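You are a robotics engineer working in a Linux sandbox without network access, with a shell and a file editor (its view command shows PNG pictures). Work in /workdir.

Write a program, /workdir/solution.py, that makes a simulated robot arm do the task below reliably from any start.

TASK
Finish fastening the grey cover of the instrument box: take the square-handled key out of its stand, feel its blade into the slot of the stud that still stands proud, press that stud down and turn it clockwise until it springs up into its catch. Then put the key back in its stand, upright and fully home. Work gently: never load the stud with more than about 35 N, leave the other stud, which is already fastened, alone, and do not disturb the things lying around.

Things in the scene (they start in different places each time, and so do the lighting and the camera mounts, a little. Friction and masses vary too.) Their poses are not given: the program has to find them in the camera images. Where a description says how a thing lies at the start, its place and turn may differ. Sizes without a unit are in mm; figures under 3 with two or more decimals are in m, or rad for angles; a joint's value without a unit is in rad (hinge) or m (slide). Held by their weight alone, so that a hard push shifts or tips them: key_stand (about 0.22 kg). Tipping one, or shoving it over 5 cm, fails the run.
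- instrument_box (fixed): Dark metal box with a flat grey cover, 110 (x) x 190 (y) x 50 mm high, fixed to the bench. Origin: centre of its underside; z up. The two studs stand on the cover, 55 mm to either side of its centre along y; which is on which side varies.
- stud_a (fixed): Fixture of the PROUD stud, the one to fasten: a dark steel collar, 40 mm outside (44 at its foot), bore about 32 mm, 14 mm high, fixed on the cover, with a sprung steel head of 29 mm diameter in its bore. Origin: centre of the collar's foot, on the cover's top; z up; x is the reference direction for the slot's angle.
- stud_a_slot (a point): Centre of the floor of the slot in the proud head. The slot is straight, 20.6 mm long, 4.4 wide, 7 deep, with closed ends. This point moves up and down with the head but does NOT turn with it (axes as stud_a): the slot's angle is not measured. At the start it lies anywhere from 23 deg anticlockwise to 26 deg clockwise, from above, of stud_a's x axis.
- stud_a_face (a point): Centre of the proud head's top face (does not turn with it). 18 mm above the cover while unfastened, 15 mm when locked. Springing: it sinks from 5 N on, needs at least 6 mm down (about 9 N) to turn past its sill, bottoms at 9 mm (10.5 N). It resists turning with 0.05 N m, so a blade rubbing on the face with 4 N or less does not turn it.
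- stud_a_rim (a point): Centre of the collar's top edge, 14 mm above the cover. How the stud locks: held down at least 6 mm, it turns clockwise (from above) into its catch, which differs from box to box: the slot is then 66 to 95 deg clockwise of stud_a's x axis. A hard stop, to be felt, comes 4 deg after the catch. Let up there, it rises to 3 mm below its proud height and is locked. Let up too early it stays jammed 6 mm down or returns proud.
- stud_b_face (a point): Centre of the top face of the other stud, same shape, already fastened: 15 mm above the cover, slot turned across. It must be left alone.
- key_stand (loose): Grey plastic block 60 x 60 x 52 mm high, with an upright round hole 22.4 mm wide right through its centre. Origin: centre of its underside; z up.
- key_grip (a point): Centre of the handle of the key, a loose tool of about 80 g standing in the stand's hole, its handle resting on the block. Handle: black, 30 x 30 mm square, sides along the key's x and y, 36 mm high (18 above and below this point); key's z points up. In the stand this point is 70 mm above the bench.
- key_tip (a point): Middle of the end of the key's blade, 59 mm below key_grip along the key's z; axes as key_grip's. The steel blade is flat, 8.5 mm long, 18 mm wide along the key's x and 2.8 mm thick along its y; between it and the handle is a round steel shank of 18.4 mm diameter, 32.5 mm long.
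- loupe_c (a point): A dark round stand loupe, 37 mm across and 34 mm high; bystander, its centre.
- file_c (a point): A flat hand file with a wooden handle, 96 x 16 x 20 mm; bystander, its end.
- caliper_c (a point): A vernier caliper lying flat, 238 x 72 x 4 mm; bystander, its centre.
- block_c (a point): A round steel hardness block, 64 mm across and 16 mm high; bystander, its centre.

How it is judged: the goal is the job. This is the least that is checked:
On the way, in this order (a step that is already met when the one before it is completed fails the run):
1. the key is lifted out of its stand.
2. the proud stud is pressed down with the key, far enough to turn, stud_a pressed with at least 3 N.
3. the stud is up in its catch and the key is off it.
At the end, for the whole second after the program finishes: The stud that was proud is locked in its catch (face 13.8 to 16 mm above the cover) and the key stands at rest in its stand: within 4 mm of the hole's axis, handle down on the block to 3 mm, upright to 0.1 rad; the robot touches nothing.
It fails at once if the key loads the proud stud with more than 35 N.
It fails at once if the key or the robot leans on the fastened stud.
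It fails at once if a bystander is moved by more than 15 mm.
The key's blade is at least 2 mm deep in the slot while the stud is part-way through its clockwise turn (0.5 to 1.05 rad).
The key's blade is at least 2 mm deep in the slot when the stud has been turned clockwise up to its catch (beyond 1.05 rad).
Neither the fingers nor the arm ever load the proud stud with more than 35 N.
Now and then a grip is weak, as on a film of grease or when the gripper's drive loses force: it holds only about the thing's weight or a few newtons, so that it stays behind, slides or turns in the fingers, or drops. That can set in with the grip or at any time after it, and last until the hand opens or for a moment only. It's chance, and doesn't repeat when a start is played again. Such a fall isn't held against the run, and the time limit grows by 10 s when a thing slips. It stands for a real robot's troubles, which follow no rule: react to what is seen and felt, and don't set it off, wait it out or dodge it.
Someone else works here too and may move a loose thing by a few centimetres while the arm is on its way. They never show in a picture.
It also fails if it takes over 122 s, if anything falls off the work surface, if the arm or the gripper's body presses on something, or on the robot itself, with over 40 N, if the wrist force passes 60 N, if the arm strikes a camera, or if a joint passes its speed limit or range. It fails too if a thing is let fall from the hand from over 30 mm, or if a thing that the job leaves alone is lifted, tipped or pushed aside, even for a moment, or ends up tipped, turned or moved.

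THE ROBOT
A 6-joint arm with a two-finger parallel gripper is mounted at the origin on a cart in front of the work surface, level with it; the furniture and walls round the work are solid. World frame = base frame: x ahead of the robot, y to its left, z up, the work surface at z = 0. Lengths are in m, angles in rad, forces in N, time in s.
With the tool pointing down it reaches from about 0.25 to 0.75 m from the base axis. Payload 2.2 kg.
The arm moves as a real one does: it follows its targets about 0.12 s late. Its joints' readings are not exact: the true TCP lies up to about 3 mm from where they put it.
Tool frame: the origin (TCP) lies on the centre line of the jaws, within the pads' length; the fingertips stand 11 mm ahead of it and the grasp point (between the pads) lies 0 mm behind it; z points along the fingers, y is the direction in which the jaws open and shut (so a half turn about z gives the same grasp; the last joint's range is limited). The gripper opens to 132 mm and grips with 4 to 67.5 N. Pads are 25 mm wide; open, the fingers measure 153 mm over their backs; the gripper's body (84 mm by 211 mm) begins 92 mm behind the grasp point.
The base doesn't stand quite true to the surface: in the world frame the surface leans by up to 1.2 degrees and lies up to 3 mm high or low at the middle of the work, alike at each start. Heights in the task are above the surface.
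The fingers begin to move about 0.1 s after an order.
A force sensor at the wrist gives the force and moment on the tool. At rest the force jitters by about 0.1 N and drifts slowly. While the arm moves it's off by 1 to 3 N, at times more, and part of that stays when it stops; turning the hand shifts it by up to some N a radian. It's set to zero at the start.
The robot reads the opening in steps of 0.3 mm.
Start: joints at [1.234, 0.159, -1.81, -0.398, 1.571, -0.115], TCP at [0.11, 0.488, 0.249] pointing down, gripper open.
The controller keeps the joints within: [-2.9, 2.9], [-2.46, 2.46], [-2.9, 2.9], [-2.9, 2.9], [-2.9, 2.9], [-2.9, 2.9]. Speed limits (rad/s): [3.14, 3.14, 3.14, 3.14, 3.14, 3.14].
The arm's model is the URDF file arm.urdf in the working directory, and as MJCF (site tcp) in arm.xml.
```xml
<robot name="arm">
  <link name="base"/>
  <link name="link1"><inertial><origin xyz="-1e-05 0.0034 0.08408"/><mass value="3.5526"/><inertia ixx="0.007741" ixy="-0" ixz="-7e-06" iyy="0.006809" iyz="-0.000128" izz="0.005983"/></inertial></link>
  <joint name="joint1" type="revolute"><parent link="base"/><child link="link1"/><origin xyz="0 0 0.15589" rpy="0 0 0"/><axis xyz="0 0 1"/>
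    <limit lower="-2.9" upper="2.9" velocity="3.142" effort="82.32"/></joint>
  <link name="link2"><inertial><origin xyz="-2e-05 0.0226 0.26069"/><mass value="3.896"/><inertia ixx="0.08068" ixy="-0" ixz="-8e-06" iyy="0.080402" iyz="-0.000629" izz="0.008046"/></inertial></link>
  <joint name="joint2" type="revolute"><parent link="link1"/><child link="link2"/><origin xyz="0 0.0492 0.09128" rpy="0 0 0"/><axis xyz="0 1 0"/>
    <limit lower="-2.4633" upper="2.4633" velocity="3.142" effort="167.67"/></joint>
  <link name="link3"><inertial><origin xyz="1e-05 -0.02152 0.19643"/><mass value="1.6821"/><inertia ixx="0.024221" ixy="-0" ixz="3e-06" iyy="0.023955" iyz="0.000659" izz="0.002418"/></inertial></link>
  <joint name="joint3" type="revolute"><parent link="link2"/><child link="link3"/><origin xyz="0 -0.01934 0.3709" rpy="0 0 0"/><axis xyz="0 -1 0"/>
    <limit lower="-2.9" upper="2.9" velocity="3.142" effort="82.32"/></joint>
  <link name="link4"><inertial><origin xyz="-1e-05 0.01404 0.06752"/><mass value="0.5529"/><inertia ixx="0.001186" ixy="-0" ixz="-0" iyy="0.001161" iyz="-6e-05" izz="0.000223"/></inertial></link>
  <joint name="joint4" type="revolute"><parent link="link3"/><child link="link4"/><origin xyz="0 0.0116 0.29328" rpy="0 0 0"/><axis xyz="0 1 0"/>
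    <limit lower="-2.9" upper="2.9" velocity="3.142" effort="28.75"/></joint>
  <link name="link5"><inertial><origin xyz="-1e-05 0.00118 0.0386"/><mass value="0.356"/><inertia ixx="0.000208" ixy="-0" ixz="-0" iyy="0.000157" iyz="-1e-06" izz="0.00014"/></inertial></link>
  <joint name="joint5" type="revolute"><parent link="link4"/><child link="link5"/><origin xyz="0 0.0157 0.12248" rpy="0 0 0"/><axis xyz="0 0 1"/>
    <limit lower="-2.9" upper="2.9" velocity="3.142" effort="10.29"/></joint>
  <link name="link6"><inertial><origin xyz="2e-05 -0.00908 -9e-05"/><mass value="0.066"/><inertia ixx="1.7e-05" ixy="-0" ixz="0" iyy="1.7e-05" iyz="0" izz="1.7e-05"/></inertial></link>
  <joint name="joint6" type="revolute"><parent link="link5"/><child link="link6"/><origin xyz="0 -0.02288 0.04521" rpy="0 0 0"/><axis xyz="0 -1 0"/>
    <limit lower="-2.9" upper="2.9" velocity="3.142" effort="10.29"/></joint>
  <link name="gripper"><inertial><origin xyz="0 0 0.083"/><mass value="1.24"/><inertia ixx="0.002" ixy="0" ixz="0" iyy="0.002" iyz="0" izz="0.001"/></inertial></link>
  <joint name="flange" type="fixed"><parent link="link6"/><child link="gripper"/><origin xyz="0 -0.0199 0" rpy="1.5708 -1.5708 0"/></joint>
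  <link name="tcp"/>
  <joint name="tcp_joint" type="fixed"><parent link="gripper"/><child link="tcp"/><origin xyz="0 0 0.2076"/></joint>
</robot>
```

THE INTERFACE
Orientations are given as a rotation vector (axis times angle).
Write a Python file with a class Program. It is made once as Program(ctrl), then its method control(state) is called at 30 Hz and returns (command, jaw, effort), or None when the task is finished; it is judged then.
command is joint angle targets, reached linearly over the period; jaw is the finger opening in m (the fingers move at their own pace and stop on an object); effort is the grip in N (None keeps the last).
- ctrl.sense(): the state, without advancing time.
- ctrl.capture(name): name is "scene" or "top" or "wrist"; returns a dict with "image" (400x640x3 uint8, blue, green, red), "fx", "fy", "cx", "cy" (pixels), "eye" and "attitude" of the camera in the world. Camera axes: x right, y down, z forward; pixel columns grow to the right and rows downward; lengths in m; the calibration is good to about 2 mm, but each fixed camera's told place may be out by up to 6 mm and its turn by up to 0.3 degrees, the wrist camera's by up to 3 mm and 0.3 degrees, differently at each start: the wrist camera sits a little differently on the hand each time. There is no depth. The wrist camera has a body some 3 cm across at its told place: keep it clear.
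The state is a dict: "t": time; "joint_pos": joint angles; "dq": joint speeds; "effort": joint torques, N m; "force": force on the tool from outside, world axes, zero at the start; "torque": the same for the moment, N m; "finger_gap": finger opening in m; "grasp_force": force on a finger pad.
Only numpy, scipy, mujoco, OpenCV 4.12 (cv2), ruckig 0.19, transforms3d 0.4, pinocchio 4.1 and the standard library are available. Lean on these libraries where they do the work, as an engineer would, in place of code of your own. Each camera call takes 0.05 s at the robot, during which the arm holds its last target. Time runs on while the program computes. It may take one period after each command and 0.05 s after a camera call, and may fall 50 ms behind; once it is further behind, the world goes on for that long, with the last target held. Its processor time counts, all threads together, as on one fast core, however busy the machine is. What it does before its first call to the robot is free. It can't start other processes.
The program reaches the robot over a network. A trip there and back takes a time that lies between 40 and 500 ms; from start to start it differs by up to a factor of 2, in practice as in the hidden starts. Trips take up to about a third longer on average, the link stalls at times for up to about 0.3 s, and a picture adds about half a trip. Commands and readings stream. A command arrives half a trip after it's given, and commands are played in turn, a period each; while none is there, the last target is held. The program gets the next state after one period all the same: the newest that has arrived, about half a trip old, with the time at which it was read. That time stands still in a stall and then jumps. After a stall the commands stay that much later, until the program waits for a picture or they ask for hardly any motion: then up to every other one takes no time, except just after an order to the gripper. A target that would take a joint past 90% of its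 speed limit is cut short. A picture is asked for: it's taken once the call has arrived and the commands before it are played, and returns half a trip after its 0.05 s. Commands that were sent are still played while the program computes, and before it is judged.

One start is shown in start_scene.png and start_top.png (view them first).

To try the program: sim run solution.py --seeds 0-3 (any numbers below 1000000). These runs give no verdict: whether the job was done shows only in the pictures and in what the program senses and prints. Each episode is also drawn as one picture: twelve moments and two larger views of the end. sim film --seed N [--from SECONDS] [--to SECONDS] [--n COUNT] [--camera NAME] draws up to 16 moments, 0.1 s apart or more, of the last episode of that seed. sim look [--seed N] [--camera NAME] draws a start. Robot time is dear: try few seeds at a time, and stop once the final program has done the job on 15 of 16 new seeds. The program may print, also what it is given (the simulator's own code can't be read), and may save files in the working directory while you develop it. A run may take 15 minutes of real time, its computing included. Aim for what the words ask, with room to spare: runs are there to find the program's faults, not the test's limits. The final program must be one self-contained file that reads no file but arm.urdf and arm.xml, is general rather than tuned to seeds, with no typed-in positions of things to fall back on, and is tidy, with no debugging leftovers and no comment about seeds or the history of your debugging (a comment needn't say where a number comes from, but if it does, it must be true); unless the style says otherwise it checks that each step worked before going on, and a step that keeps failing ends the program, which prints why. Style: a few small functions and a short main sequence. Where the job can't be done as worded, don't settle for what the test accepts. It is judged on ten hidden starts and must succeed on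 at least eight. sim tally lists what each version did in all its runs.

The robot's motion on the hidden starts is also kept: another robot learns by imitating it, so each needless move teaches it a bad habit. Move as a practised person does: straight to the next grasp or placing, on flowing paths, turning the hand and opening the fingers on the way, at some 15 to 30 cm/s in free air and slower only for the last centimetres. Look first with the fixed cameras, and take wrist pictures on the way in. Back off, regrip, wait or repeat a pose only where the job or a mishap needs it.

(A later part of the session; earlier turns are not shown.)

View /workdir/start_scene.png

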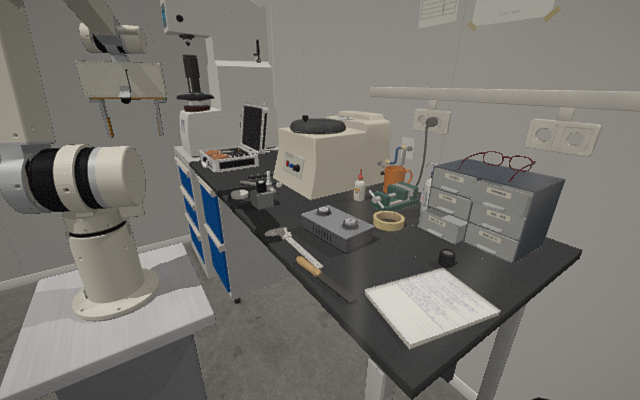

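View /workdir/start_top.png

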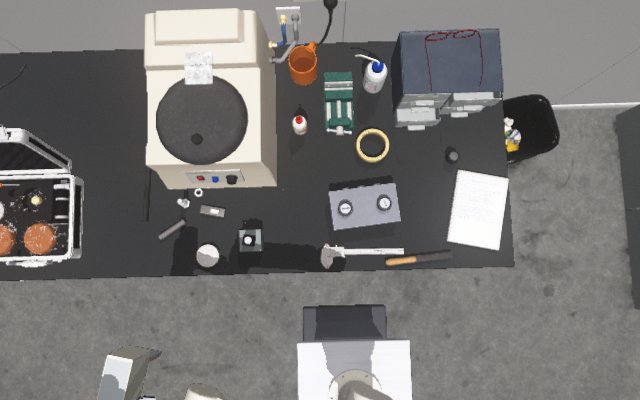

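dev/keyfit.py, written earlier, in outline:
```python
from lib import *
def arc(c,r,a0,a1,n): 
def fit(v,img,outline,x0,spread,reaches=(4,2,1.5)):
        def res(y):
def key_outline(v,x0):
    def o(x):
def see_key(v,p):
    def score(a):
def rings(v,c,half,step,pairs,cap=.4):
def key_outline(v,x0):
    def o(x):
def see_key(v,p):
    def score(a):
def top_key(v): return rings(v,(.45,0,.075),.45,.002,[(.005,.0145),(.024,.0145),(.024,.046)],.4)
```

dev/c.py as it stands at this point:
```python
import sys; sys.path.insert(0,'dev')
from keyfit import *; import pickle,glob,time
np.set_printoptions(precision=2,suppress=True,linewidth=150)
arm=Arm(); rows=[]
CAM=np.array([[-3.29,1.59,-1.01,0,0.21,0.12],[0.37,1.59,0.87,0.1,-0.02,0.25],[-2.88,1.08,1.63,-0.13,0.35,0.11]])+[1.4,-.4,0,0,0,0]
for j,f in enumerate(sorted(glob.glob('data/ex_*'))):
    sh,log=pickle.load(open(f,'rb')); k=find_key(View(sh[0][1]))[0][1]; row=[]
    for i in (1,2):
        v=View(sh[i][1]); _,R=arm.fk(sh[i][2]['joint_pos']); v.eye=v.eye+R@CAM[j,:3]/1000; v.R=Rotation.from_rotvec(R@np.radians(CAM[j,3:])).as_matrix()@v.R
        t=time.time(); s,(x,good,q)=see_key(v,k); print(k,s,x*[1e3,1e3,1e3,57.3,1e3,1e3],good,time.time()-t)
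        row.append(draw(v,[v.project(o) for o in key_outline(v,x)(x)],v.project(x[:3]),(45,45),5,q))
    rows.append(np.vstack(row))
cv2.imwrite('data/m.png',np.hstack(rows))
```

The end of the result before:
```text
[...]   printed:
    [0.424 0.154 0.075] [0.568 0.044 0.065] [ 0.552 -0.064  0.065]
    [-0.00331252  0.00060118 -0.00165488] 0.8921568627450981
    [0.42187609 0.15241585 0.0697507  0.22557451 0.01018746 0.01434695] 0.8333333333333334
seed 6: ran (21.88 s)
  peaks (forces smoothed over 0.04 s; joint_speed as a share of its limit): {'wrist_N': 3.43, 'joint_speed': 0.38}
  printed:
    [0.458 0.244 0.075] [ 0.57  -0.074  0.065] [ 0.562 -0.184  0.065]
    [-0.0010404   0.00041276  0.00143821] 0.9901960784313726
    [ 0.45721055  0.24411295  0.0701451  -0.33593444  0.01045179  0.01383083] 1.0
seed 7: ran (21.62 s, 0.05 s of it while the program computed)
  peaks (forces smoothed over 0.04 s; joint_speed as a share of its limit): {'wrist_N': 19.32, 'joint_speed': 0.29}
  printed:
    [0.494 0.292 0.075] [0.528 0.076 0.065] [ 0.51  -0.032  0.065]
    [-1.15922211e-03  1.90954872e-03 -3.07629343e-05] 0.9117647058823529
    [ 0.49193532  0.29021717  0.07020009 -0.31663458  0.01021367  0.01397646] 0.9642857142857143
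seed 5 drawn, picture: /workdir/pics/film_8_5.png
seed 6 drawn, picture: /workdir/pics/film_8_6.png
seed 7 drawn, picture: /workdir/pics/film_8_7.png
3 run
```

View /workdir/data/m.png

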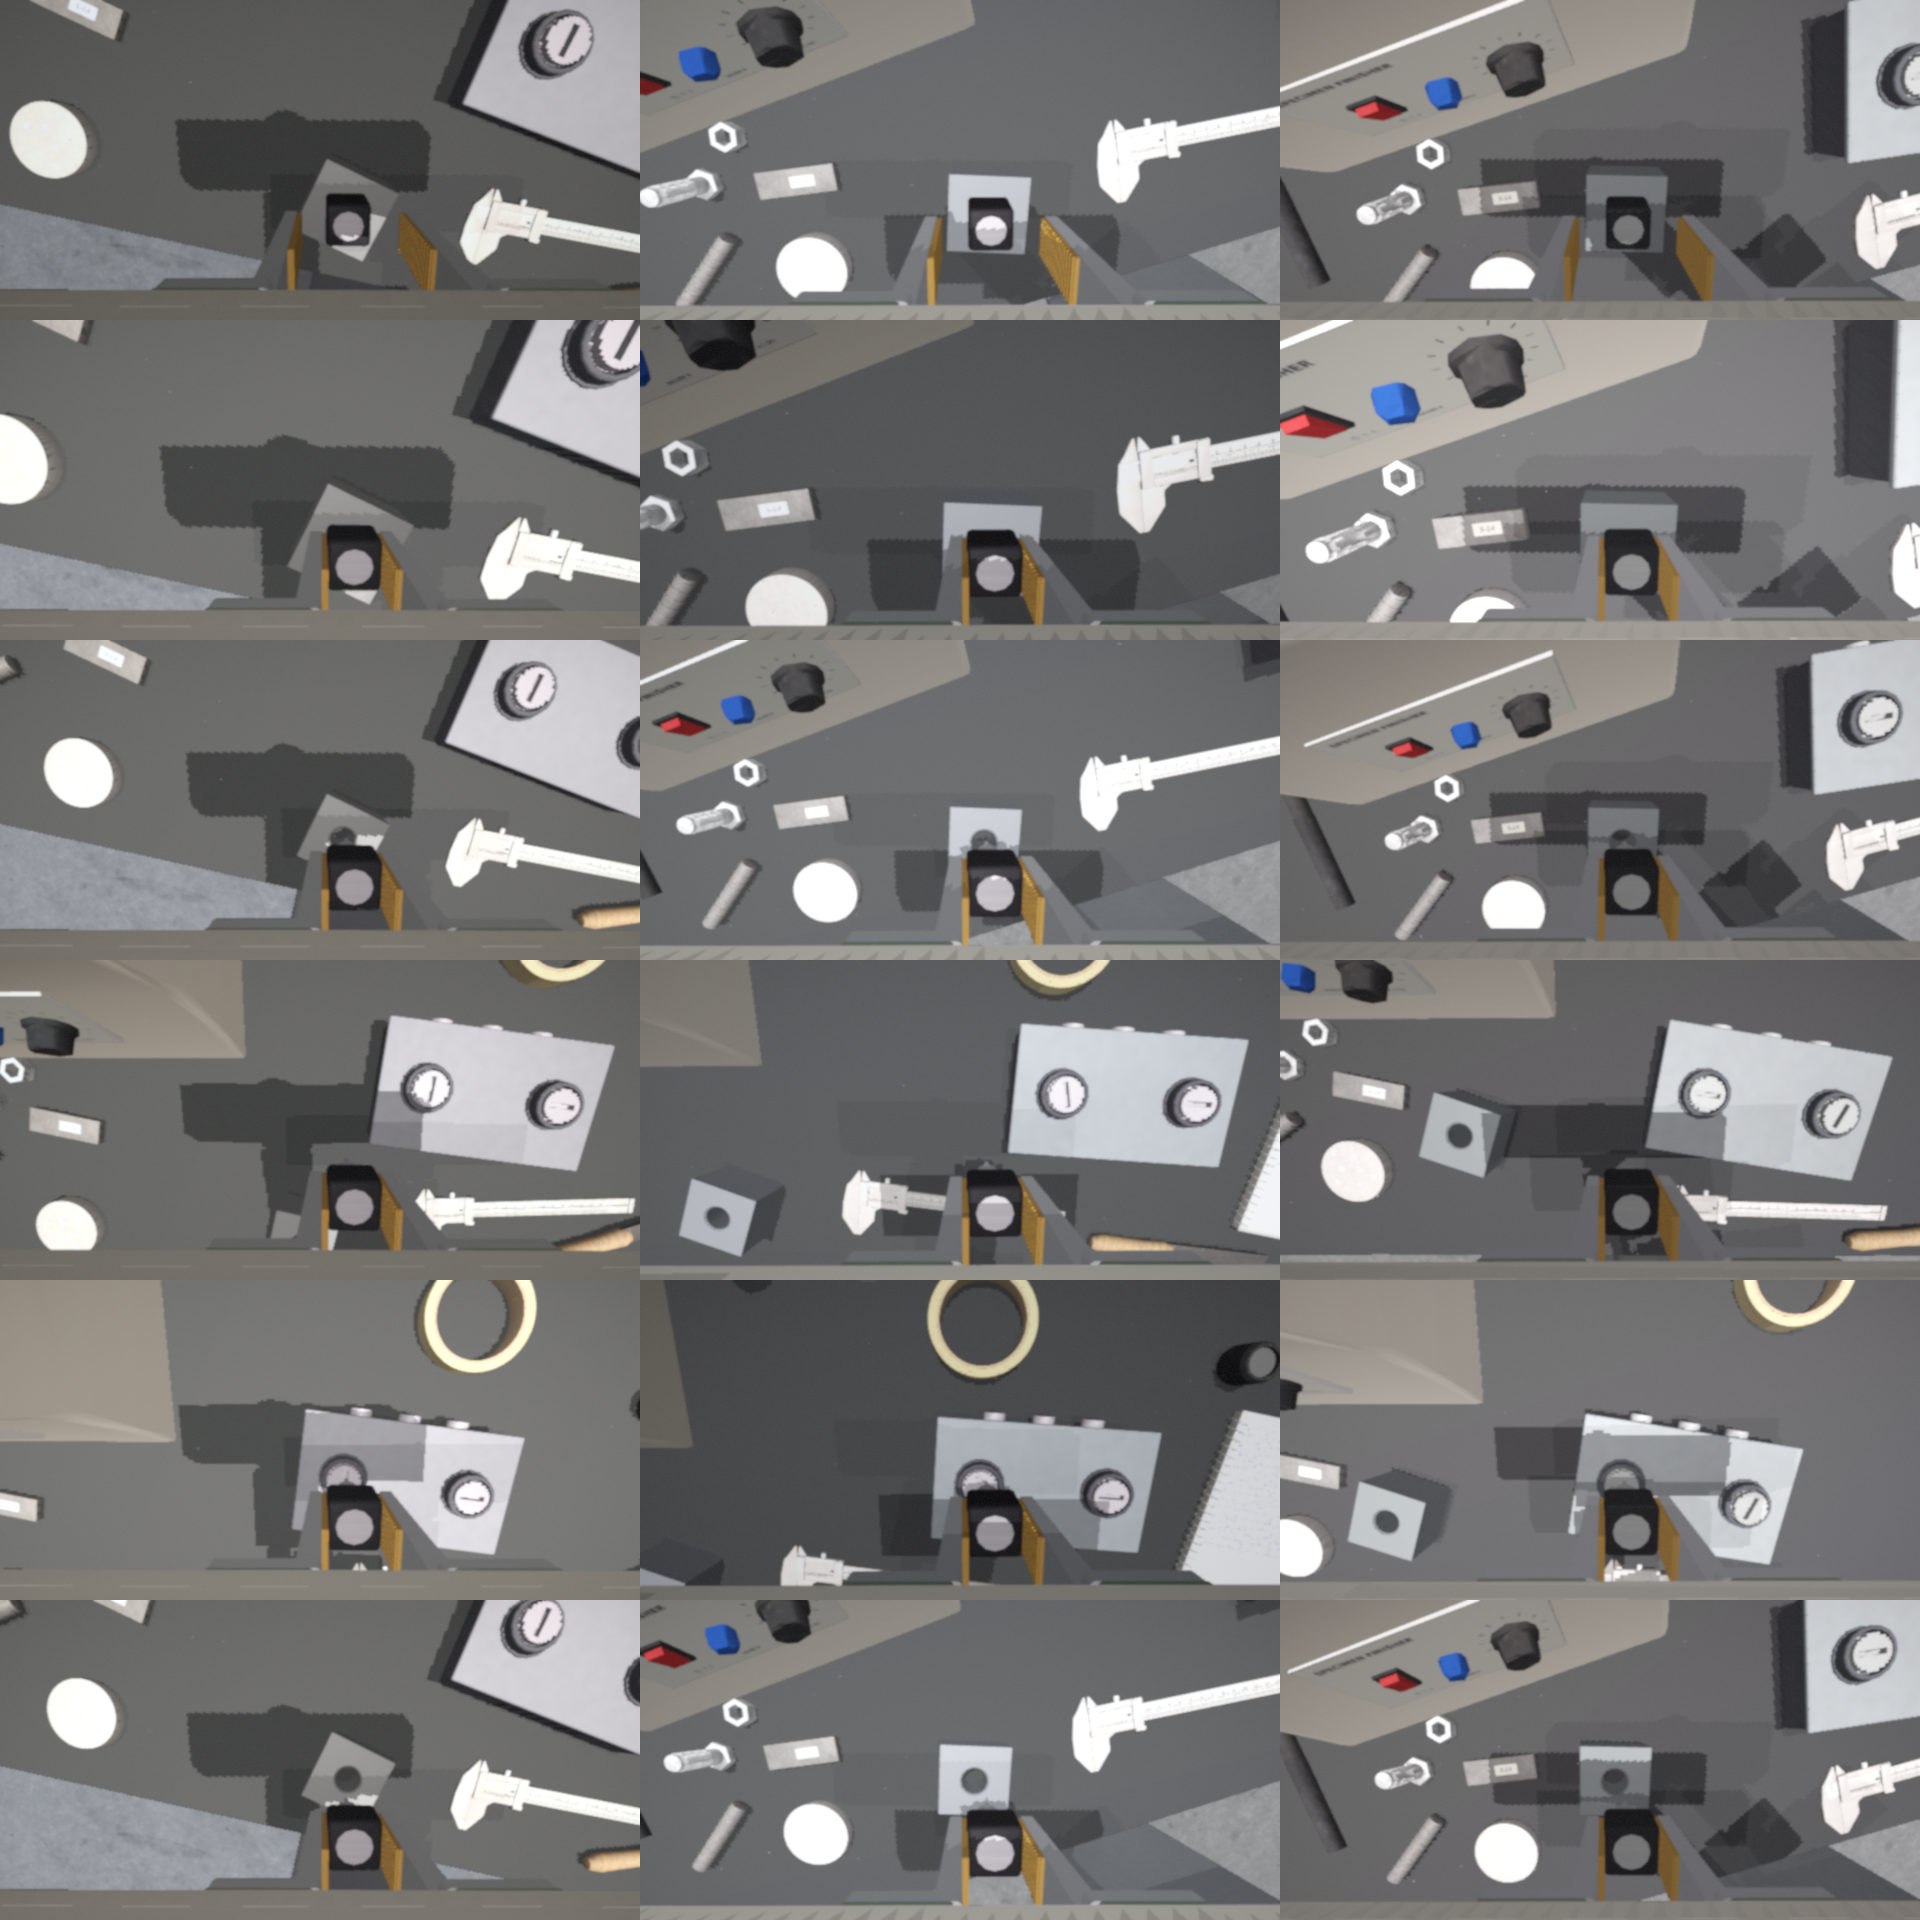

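```bash
cd /workdir; cat >> dev/lib.py <<'E'
def plot(t,series,path,W=1600,H=170):
    out=[]; t=np.array(t)
    for name,Y in series:
        Y=np.array(Y,float).reshape(len(t),-1); im=np.full((H,W,3),255,np.uint8); lo,hi=Y.min(),Y.max()+1e-9
        X=(t-t[0])/(t[-1]-t[0])*(W-70)+60
        for s in np.arange(np.ceil(t[0]),t[-1],1 if t[-1]-t[0]<45 else 2):
            x=int((s-t[0])/(t[-1]-t[0])*(W-70)+60); cv2.line(im,(x,0),(x,H),(225,)*3); cv2.putText(im,f'{s:.0f}',(x,H-2),0,.35,(0,0,0))
        for y in np.linspace(lo,hi,5):
            yy=int(H-12-(y-lo)/(hi-lo)*(H-24)); cv2.line(im,(60,yy),(W,yy),(225,)*3); cv2.putText(im,f'{y:.3g}',(0,yy+3),0,.4,(0,0,0))
        for k in range(Y.shape[1]):
            cv2.polylines(im,[np.c_[X,H-12-(Y[:,k]-lo)/(hi-lo)*(H-24)].astype(np.int32)],False,[(0,0,255),(0,160,0),(255,0,0),(0,0,0)][k%4],1,cv2.LINE_AA)
        cv2.putText(im,name,(70,14),0,.5,(0,0,0)); out.append(im)
    im=np.vstack(out)
    if path: cv2.imwrite(path,im)
    return im
E
cat > dev/c.py <<'E'
import sys; sys.path.insert(0,'dev')
from keyfit import *; import pickle,glob
arm=Arm(); P=[];rows=[]
for f in sorted(glob.glob('data/e2_*')):
    sh,log,off=pickle.load(open(f,'rb')); t=[l[0]['t'] for l in log]
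    P.append(plot(t,[('F',[np.clip(l[0]['force'],-20,20) for l in log]),('z',[[arm.fk(l[0]['joint_pos'])[0][2],arm.fk(l[1])[0][2]] for l in log]),('gap,grip',[[l[0]['finger_gap']*1000,l[0]['grasp_force']] for l in log])],None))
    row=[]
    for s in [s for s in sh if s[0]=='wrist'][3:]:
        c=s[1]['image'][185:275,315:385].astype(float); row.append(cv2.resize(np.clip(c*255/np.percentile(c,97),0,255).astype(np.uint8),None,fx=5.4,fy=5.4,interpolation=cv2.INTER_CUBIC))
    rows.append(np.hstack(row))
cv2.imwrite('data/p.png',np.vstack(P)); cv2.imwrite('data/m.png',np.vstack(rows))
E
python3 dev/c.py
```

View /workdir/data/p.png

View /workdir/data/m.png

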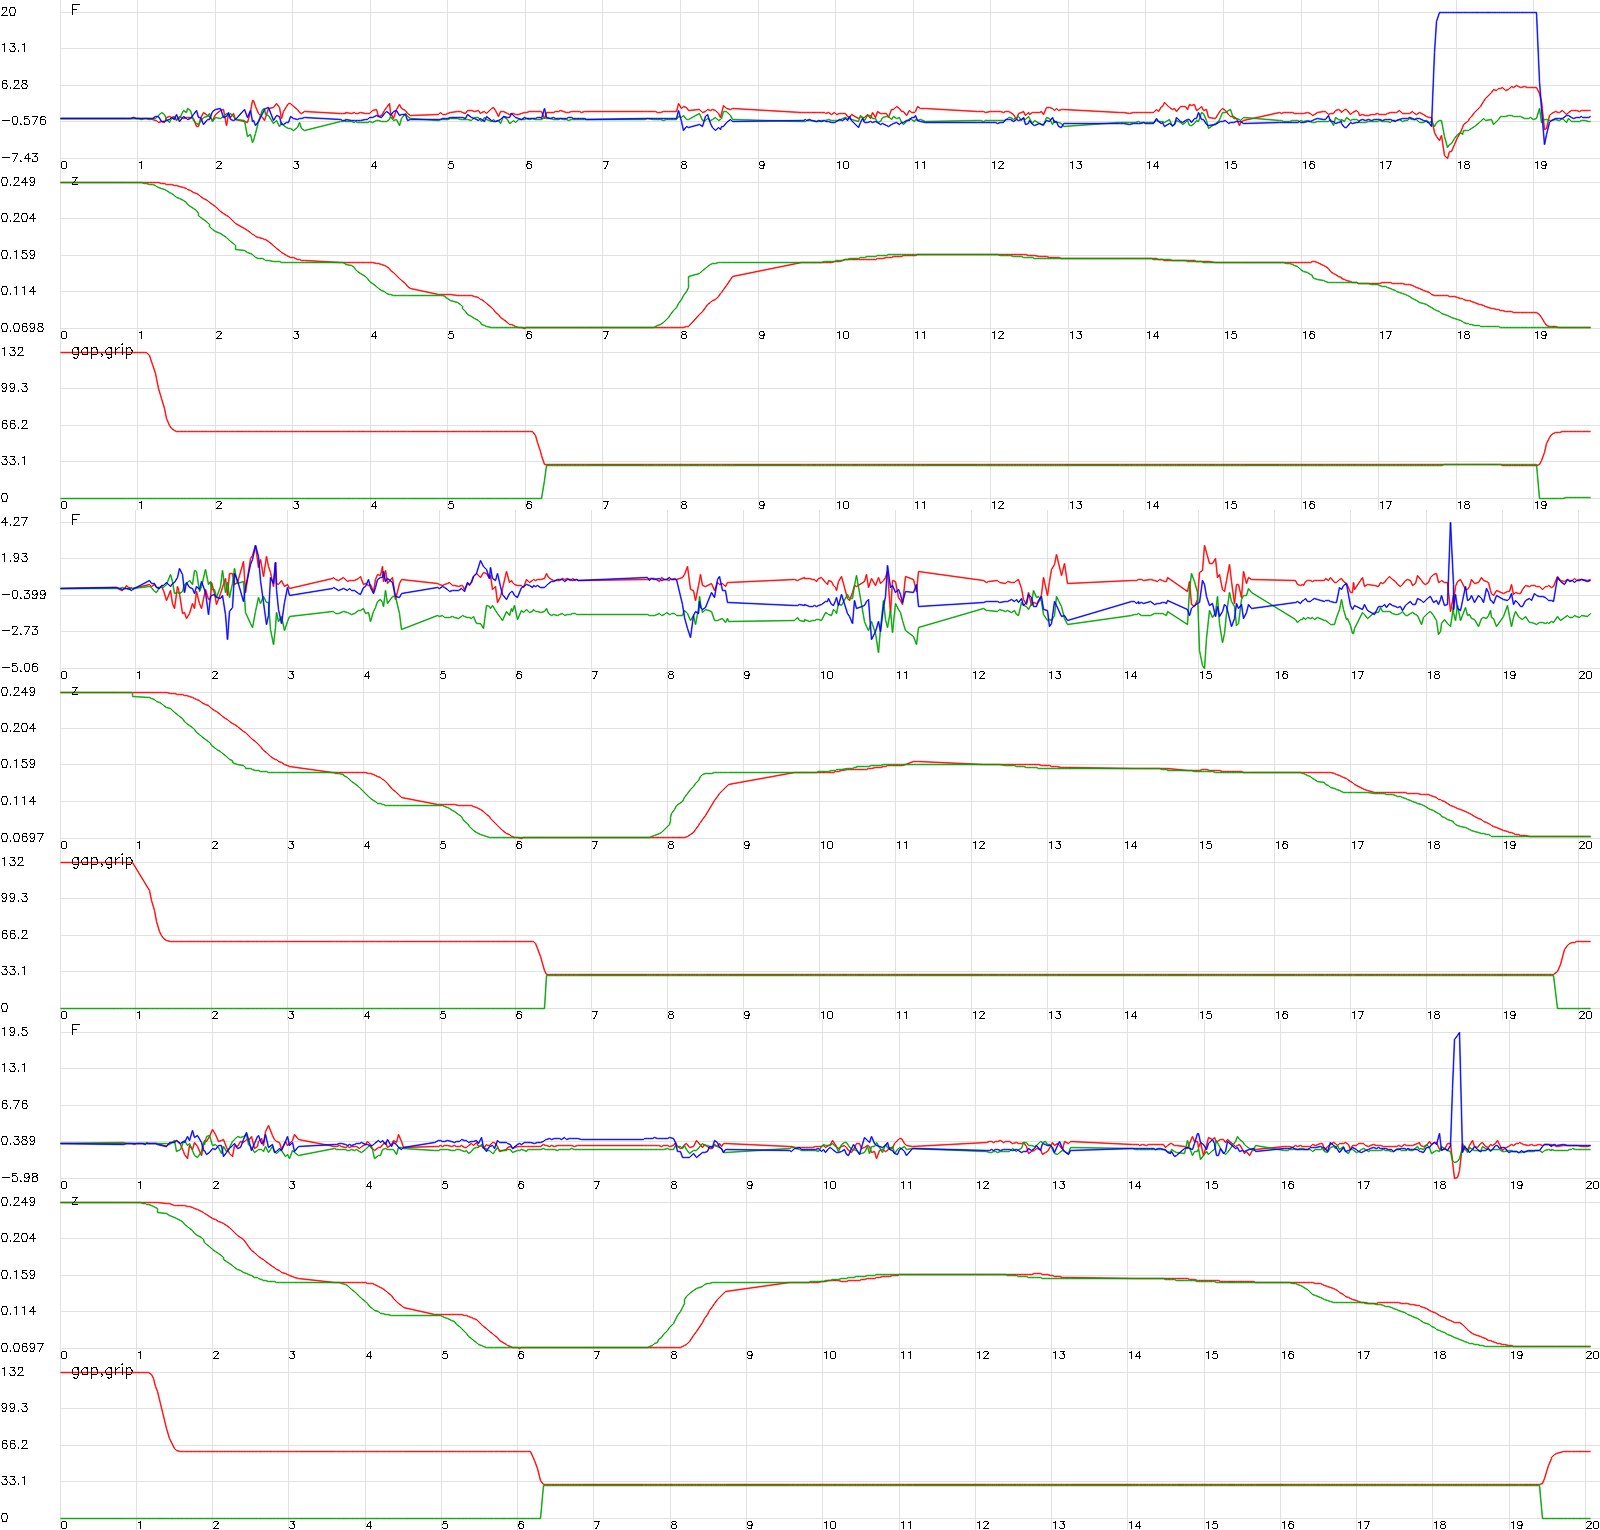

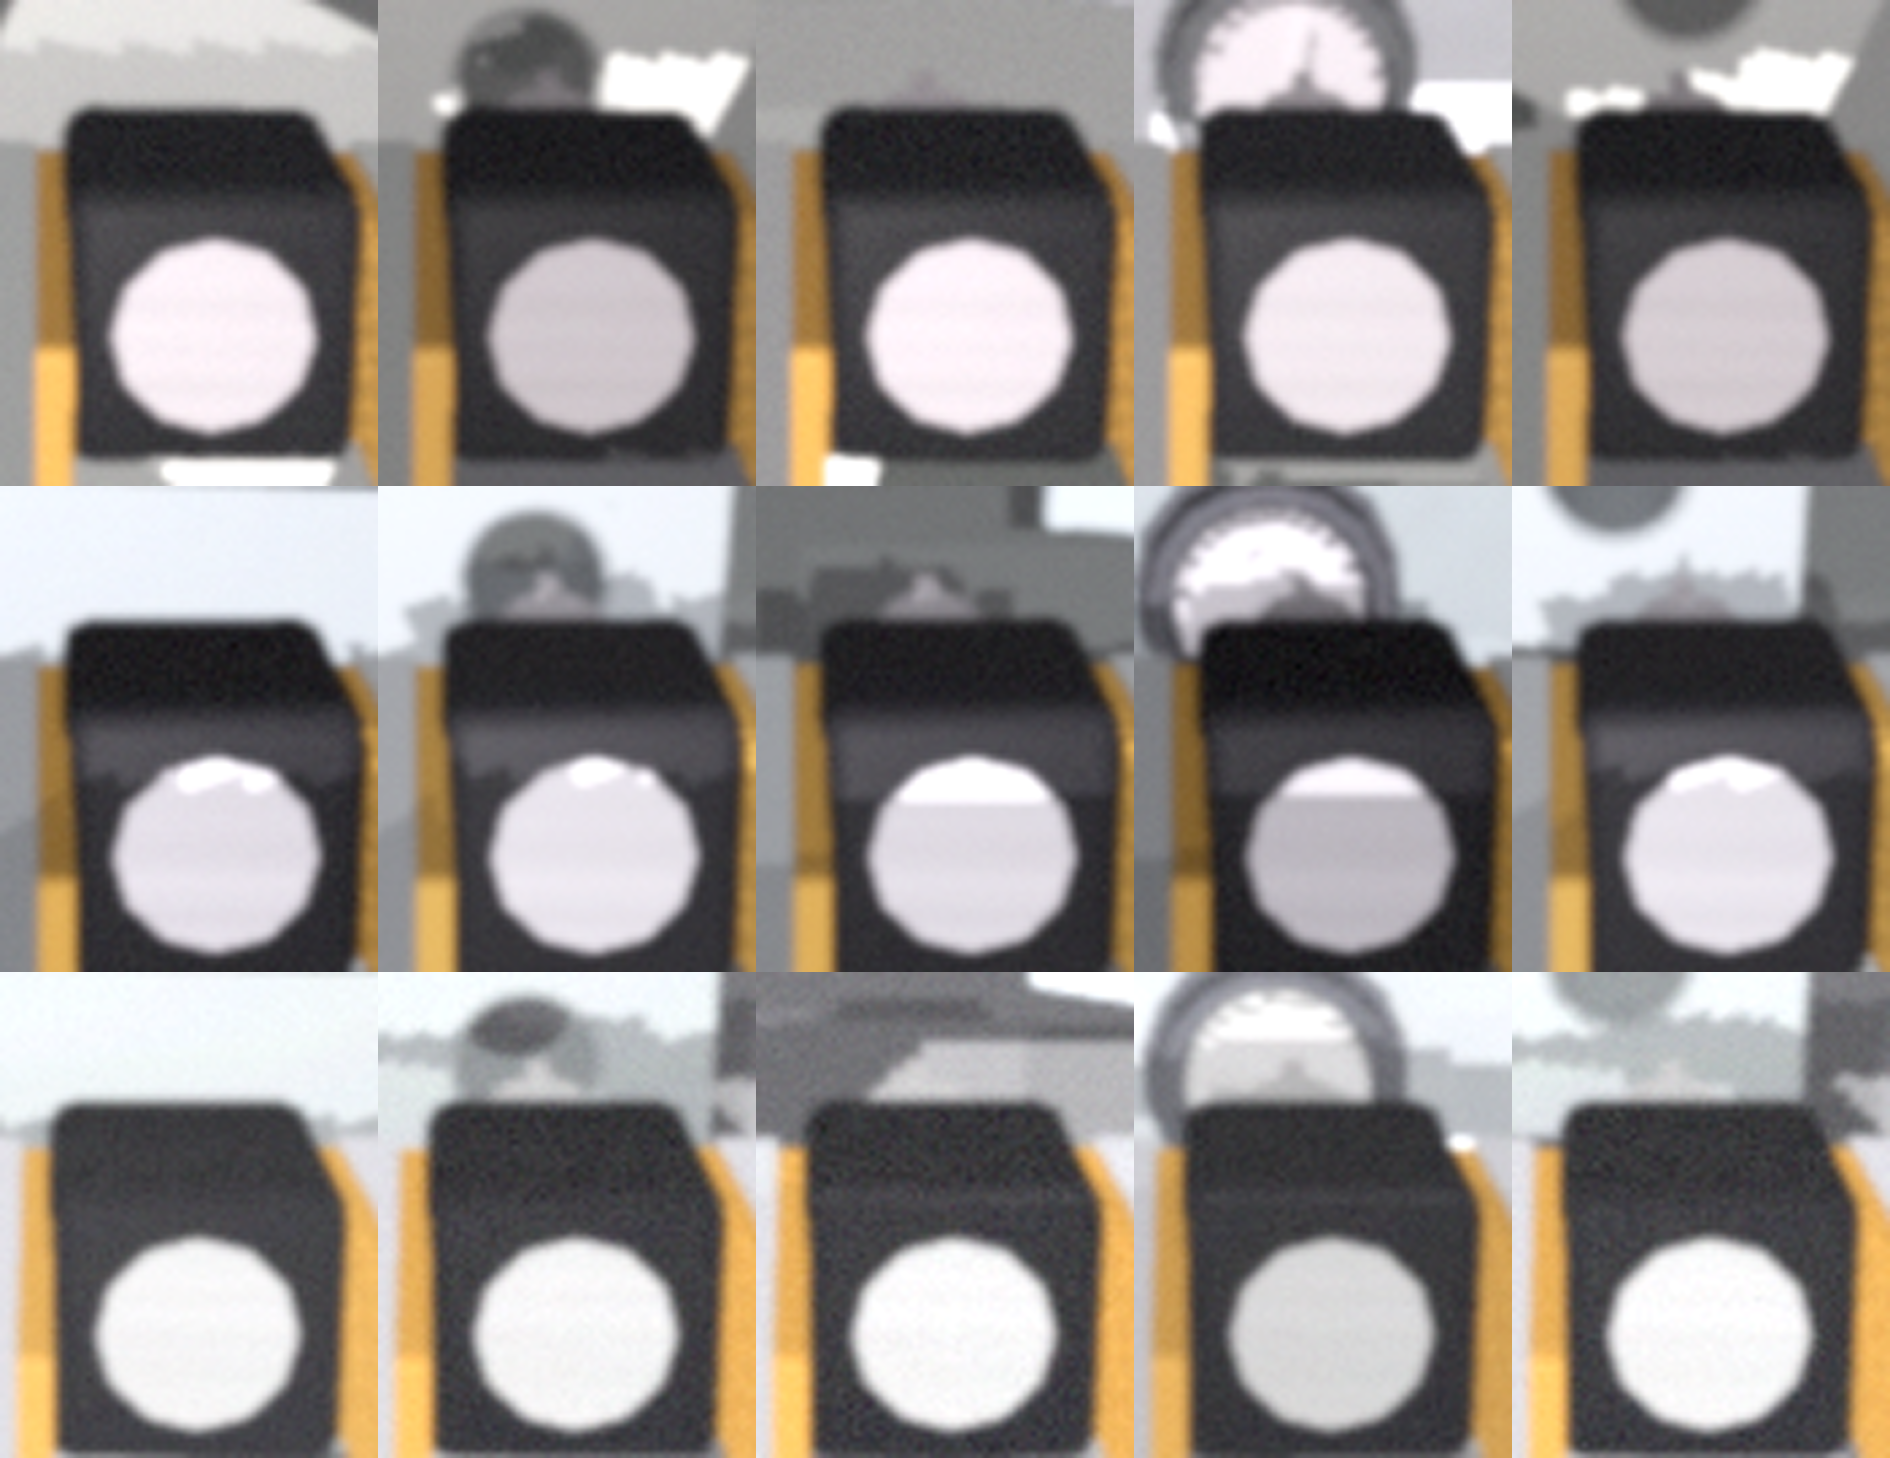

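```bash
cd /workdir; cat > dev/c.py <<'E'
import sys; sys.path.insert(0,'dev')
from keyfit import *; import pickle,glob
np.set_printoptions(precision=2,suppress=True,linewidth=170)
arm=Arm(); P=[];rows=[]
for f in sorted(glob.glob('data/e2_*')):
    sh,log,off=pickle.load(open(f,'rb')); t=np.array([l[0]['t'] for l in log])
    p=np.array([arm.fk(l[0]['joint_pos'])[0] for l in log]); c=np.array([arm.fk(l[1])[0] for l in log]); k=c[np.argmin(c[:,2])]
    P.append(plot(t,[('xy-key',np.clip((p-k)[:,:2]*1000,-4,4)),('z',np.c_[p[:,2],c[:,2]])],None))
    W=[s for s in sh if s[0]=='wrist']; print(f,k*1000)
    for i in (1,2,3,4,5,6,7):
        v=View(W[i][1]); pp,R=arm.fk(W[i][2]['joint_pos']); pc,Rc=arm.fk(W[i][3]); e=v.eye-(pc+Rc@[.07008,-.0179,-.18762]); v.eye=v.eye+R@off
        if i<4:
            _,(x,g,_)=see_key(v,k); print('key',x*[1e3,1e3,1e3,57.3,1e3,1e3],g,'eye err',e*1000,(pp-pc)*1000)
        elif i in(4,7):
            o=lambda x:[arc(x,.0112,-1.5,1.5,30)]
            x,g,_=fit(v,v.grey,o,np.r_[k[:2],.052],np.array([.004,.004,.0001]),(6,3,1.5)); print('hole',x*1000,g,'eye err',e*1000,(pp-pc)*1000)
    if '424' in f:
        for l,a,b in zip(log,p,c):
            if 17.5<l[0]['t']<19.2: print(round(l[0]['t'],2),(a-k)*1000,(b-k)*1000,l[0]['force'],l[0]['torque'],(l[1]-l[0]['joint_pos'])*1000)
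cv2.imwrite('data/p.png',np.vstack(P))
E
python3 dev/c.py; for s in $(seq 100 159); do f=$(sim look --seed $s --camera top | awk '{print $2}'); mv $f data/top_$s.png; done
```

View /workdir/data/p.png

```text
data/e2_424_154.pkl [421.88 152.42  70.  ]
key [421.86 152.42  69.71  13.01  10.2   14.35] 0.8690476190476191 eye err [-0.92  0.09  0.05] [-0.53 -0.    0.02]
key [421.89 152.48  69.74  12.99  10.2   14.14] 0.8095238095238095 eye err [ 1.3  -0.05  1.44] [1.08 0.17 0.71]
key [422.17 152.44  70.23  13.21  10.19  14.11] 0.7261904761904762 eye err [ 0.08 -0.07  0.05] [ 0.13 -0.05  0.02]
hole [419.71 151.06  52.  ] 0.4827586206896552 eye err [-0.59 -0.22 -1.94] [-0.82 -0.26 -1.13]
hole [419.55 151.25  52.  ] 0.9655172413793104 eye err [ 0.38 -0.17  0.01] [ 0.21 -0.12 -0.04]
17.52 [ 2.04  0.44 48.36] [ 0.    0.   31.37] [ 1.05 -0.76  0.05] [-0.04 -0.06 -0.02] [  0.02  43.78 -24.44 -63.71   0.    -0.01]
17.58 [ 1.35  0.29 45.71] [ 0.    0.   29.69] [ 0.73 -0.75 -0.39] [-0.03 -0.05 -0.03] [  0.03  42.79 -22.23 -62.13   0.    -0.01]
17.62 [ 1.09  0.23 44.2 ] [ 0.  0. 28.] [ 0.4  -0.41 -0.57] [-0.02 -0.04 -0.02] [  0.02  44.09 -21.94 -63.74   0.    -0.01]
17.65 [ 0.9   0.19 42.69] [ 0.    0.   26.31] [ 0.18 -0.68 -1.01] [-0.03 -0.07 -0.01] [  0.03  45.23 -21.69 -65.04   0.    -0.01]
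17.68 [ 0.76  0.16 41.15] [ 0.    0.   24.63] [ 0.26 -0.54 -1.53] [-0.04 -0.06 -0.02] [  0.03  46.2  -21.45 -66.05   0.    -0.01]
17.72 [ 1.08  0.24 40.02] [ 0.    0.   22.97] [-2.63 -1.51 12.44] [-0.25  0.86 -0.02] [  0.    47.38 -21.54 -65.98   0.    -0.01]
17.75 [ 2.23  0.51 39.58] [ 0.    0.   21.33] [-3.32 -0.77 18.25] [-0.2   1.07 -0.02] [  0.    48.79 -22.28 -63.89  -0.05  -0.01]
17.78 [ 3.67  0.84 39.42] [ 0.    0.   19.72] [-4.23 -0.32 24.06] [-0.18  0.99 -0.01] [ -0.03  50.35 -23.42 -61.47  -0.06  -0.01]
17.82 [ 5.43  1.24 39.45] [ 0.    0.   18.14] [-3.2  -0.3  28.66] [-0.03  0.6  -0.01] [ -0.02  51.68 -24.89 -58.28  -0.08  -0.01]
17.85 [ 7.13  1.55 39.45] [ 0.    0.   16.61] [-6.9  -3.45 39.08] [-0.72  1.57 -0.03] [ -0.04  52.91 -26.33 -55.23   0.23  -0.02]
17.88 [ 8.59  1.67 39.26] [ 0.    0.   15.13] [-7.43 -5.51 46.27] [-1.34  1.89 -0.06] [  0.12  54.04 -27.48 -52.74   0.71  -0.  ]
17.92 [ 9.9   1.9  38.94] [ 0.   0.  13.7] [-6.3  -4.97 49.04] [-1.08  1.62 -0.05] [  0.27  54.87 -28.38 -50.04   0.71  -0.01]
17.94 [10.83  2.09 38.62] [ 0.    0.   12.33] [-6.22 -4.64 50.54] [-0.95  1.43 -0.05] [  0.33  56.24 -29.28 -49.17   0.66  -0.01]
17.98 [12.    2.34 38.07] [ 0.    0.   11.03] [-4.96 -3.77 52.4 ] [-0.82  1.12 -0.05] [  0.36  56.24 -29.88 -45.88   0.62  -0.01]
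18.02 [13.35  2.64 37.22] [0.   0.   9.81] [-3.59 -3.11 55.39] [-0.72  0.74 -0.04] [  0.37  54.76 -30.17 -40.31   0.59  -0.01]
18.05 [14.32  2.86 36.42] [0.   0.   8.65] [-2.63 -2.59 56.69] [-0.61  0.46 -0.02] [  0.38  53.98 -30.51 -36.78   0.58  -0.01]
18.07 [14.98  3.   35.76] [0.   0.   7.58] [-1.79 -3.1  56.72] [-0.56  0.24 -0.02] [  0.39  54.01 -30.92 -35.15   0.57  -0.  ]
18.1 [15.59  3.13 35.06] [0.   0.   6.59] [-1.13 -2.33 57.48] [-0.48  0.03 -0.03] [  0.4   53.79 -31.21 -33.33   0.56  -0.  ]
18.13 [16.31  3.29 34.07] [0.   0.   5.68] [-0.73 -2.3  58.38] [-0.37 -0.2  -0.03] [  0.42  52.19 -31.14 -29.45   0.54  -0.01]
18.16 [16.79  3.39 33.29] [0.   0.   4.86] [-0.47 -2.22 59.18] [-0.34 -0.37 -0.01] [  0.44  51.47 -31.19 -27.32   0.53  -0.  ]
18.17 [16.94  3.43 33.02] [-0.   -0.    4.13] [-0.1  -2.09 59.25] [-0.29 -0.42 -0.03] [  0.44  52.69 -31.63 -28.55   0.53  -0.01]
18.2 [17.46  3.54 31.96] [-0.   -0.    3.48] [ 0.46 -1.88 59.81] [-0.23 -0.61 -0.02] [  0.46  50.5  -31.26 -24.48   0.51  -0.  ]
18.23 [17.89  3.63 30.91] [-0.   -0.    2.92] [ 1.06 -1.55 59.29] [-0.17 -0.81 -0.03] [  0.46  48.28 -30.82 -20.56   0.5   -0.01]
18.3 [18.58  3.79 28.82] [-0.   -0.    2.44] [ 2.08 -0.69 59.04] [-0.04 -1.12 -0.03] [  0.47  42.05 -29.3  -10.79   0.47  -0.01]
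18.32 [18.72  3.82 28.29] [-0.   -0.    2.04] [ 2.26 -0.55 59.58] [-0.01 -1.17 -0.03] [  0.47  41.44 -29.17  -9.62   0.46  -0.  ]
18.35 [18.98  3.88 27.24] [-0.   -0.    1.71] [ 3.13 -0.08 59.83] [ 0.04 -1.28 -0.04] [  0.47  38.77 -28.5   -5.55   0.45  -0.  ]
18.38 [19.19  3.93 26.22] [-0.   -0.    1.46] [ 3.69 -0.42 59.8 ] [ 0.08 -1.38 -0.03] [  0.47  36.03 -27.8   -1.51   0.44  -0.  ]
18.46 [19.56  4.02 24.08] [-0.   -0.    1.27] [ 4.93 -0.17 59.77] [ 0.17 -1.58 -0.04] [  0.47  29.38 -26.06   7.85   0.41  -0.01]
18.48 [19.65  4.05 23.44] [-0.   -0.    1.14] [ 5.38 -1.1  59.6 ] [ 0.18 -1.62 -0.02] [  0.47  27.65 -25.61  10.27   0.4   -0.01]
18.52 [19.76  4.07 22.65] [-0.   -0.    1.06] [ 5.21 -0.67 59.33] [ 0.21 -1.67 -0.04] [  0.47  25.26 -24.99  13.56   0.4   -0.  ]
18.54 [19.83  4.09 22.1 ] [-0.   -0.    1.02] [ 5.54 -0.15 59.08] [ 0.25 -1.71 -0.02] [  0.46  23.58 -24.55  15.84   0.39  -0.01]
18.57 [19.89  4.11 21.6 ] [0. 0. 1.] [ 5.71  0.28 59.38] [ 0.27 -1.75 -0.03] [  0.46  21.96 -24.13  18.03   0.38  -0.01]
18.6 [19.96  4.12 20.99] [0. 0. 1.] [ 5.81  0.42 59.49] [ 0.29 -1.8  -0.03] [  0.46  19.96 -23.61  20.71   0.37  -0.01]
18.64 [20.03  4.14 20.34] [0. 0. 1.] [ 5.22  0.42 59.33] [ 0.3  -1.82 -0.01] [  0.46  17.83 -23.05  23.56   0.36  -0.01]
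18.68 [20.07  4.15 19.91] [0. 0. 1.] [ 5.44  0.47 59.37] [ 0.32 -1.85 -0.01] [  0.46  16.4  -22.69  25.46   0.36  -0.01]
18.71 [20.11  4.16 19.55] [0. 0. 1.] [ 5.97  0.63 59.25] [ 0.33 -1.89 -0.01] [  0.46  15.22 -22.38  27.02   0.36  -0.01]
18.74 [20.14  4.17 19.26] [0. 0. 1.] [ 5.87  0.37 59.28] [ 0.35 -1.91 -0.03] [  0.46  14.26 -22.14  28.29   0.36  -0.01]
18.77 [20.16  4.18 19.03] [0. 0. 1.] [ 6.18  0.34 59.27] [ 0.35 -1.93 -0.03] [  0.46  13.52 -21.96  29.27   0.35  -0.  ]
18.8 [20.17  4.18 18.9 ] [0. 0. 1.] [ 5.98  0.46 59.11] [ 0.34 -1.96 -0.01] [  0.46  13.09 -21.85  29.83   0.35  -0.01]
18.83 [20.19  4.18 18.78] [0. 0. 1.] [ 5.9   0.42 59.07] [ 0.35 -1.96 -0.02] [  0.46  12.67 -21.74  30.39   0.35  -0.01]
18.88 [20.21  4.17 18.67] [0. 0. 1.] [ 5.95  0.06 59.51] [ 0.26 -1.95 -0.02] [  0.47  12.31 -21.65  30.91   0.4   -0.01]
18.92 [20.24  4.17 18.66] [0. 0. 1.] [ 5.81 -0.02 59.73] [ 0.22 -1.9  -0.02] [  0.47  12.22 -21.62  31.13   0.41  -0.01]
18.93 [20.24  4.17 18.66] [0. 0. 1.] [ 5.89 -0.06 59.73] [ 0.23 -1.88 -0.03] [  0.47  12.2  -21.61  31.18   0.41  -0.01]
18.96 [20.24  4.17 18.66] [0. 0. 1.] [ 5.79  0.17 59.7 ] [ 0.24 -1.88 -0.03] [  0.47  12.19 -21.59  31.23   0.4   -0.01]
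18.99 [20.24  4.17 18.66] [0. 0. 1.] [ 5.78 -0.13 59.6 ] [ 0.23 -1.88 -0.02] [  0.47  12.19 -21.57  31.27   0.4   -0.  ]
19.04 [20.24  4.17 18.66] [0. 0. 1.] [ 5.85  0.02 59.65] [ 0.25 -1.89 -0.03] [  0.47  12.19 -21.55  31.3    0.4   -0.01]
19.07 [18.29  3.79 16.79] [0. 0. 1.] [4.77 1.94 6.89] [ 0.08 -0.5  -0.02] [  0.42  10.78 -19.48  28.31   0.3   -0.01]
19.1 [13.39  2.66 12.55] [0. 0. 1.] [ 3.17 -0.81  1.78] [-0.07 -0.24 -0.03] [  0.47   8.49 -14.82  18.71   0.39  -0.01]
19.13 [6.7  1.2  6.76] [0. 0. 1.] [-2.03 -0.27 -4.94] [-0.09  0.28 -0.02] [ 0.43  4.49 -6.92  9.87  0.34 -0.01]
19.17 [2.82 0.38 3.36] [0. 0. 1.] [-1.96 -0.28 -2.97] [-0.01  0.18 -0.01] [ 0.38  1.65 -1.69  6.64  0.3  -0.01]
data/e2_458_244.pkl [457.21 244.11  70.  ]
key [457.21 244.1   70.12 -19.14  10.45  13.82] 1.0 eye err [-0.88  0.06  0.08] [-0.34 -0.03  0.05]
key [457.06 244.16  69.43 -18.77  10.34  14.  ] 0.8333333333333334 eye err [1.2  0.63 1.85] [0.82 0.35 0.68]
key [457.4  244.18  69.88 -18.24  10.19  14.07] 0.75 eye err [ 0.04  0.04 -0.07] [ 0.05  0.04 -0.08]
hole [455.16 242.85  52.  ] 0.9655172413793104 eye err [-0.44 -0.15 -1.23] [-0.55 -0.19 -0.86]
hole [454.93 242.81  52.  ] 0.9655172413793104 eye err [-0.86 -1.95  0.35] [-0.29 -0.92  0.29]
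data/e2_494_292.pkl [491.94 290.22  70.  ]
key [491.93 290.22  70.18 -18.24  10.21  13.98] 0.9761904761904762 eye err [-0.82  0.07  0.15] [-0.24  0.03  0.13]
key [491.83 290.44  69.53 -18.21  10.21  14.27] 0.8571428571428571 eye err [1.14 0.63 1.89] [0.98 0.41 0.87]
key [492.29 290.48  70.05 -17.57  10.14  14.11] 0.7976190476190477 eye err [ 0.06 -0.03 -0.1 ] [ 0.06 -0.03 -0.11]
hole [489.79 288.75  52.  ] 0.6896551724137931 eye err [-0.26 -0.17 -0.99] [-0.4  -0.23 -0.72]
hole [489.88 288.85  52.  ] 0.8275862068965517 eye err [ 0.26 -1.1   0.15] [ 0.15 -0.56  0.03]
```

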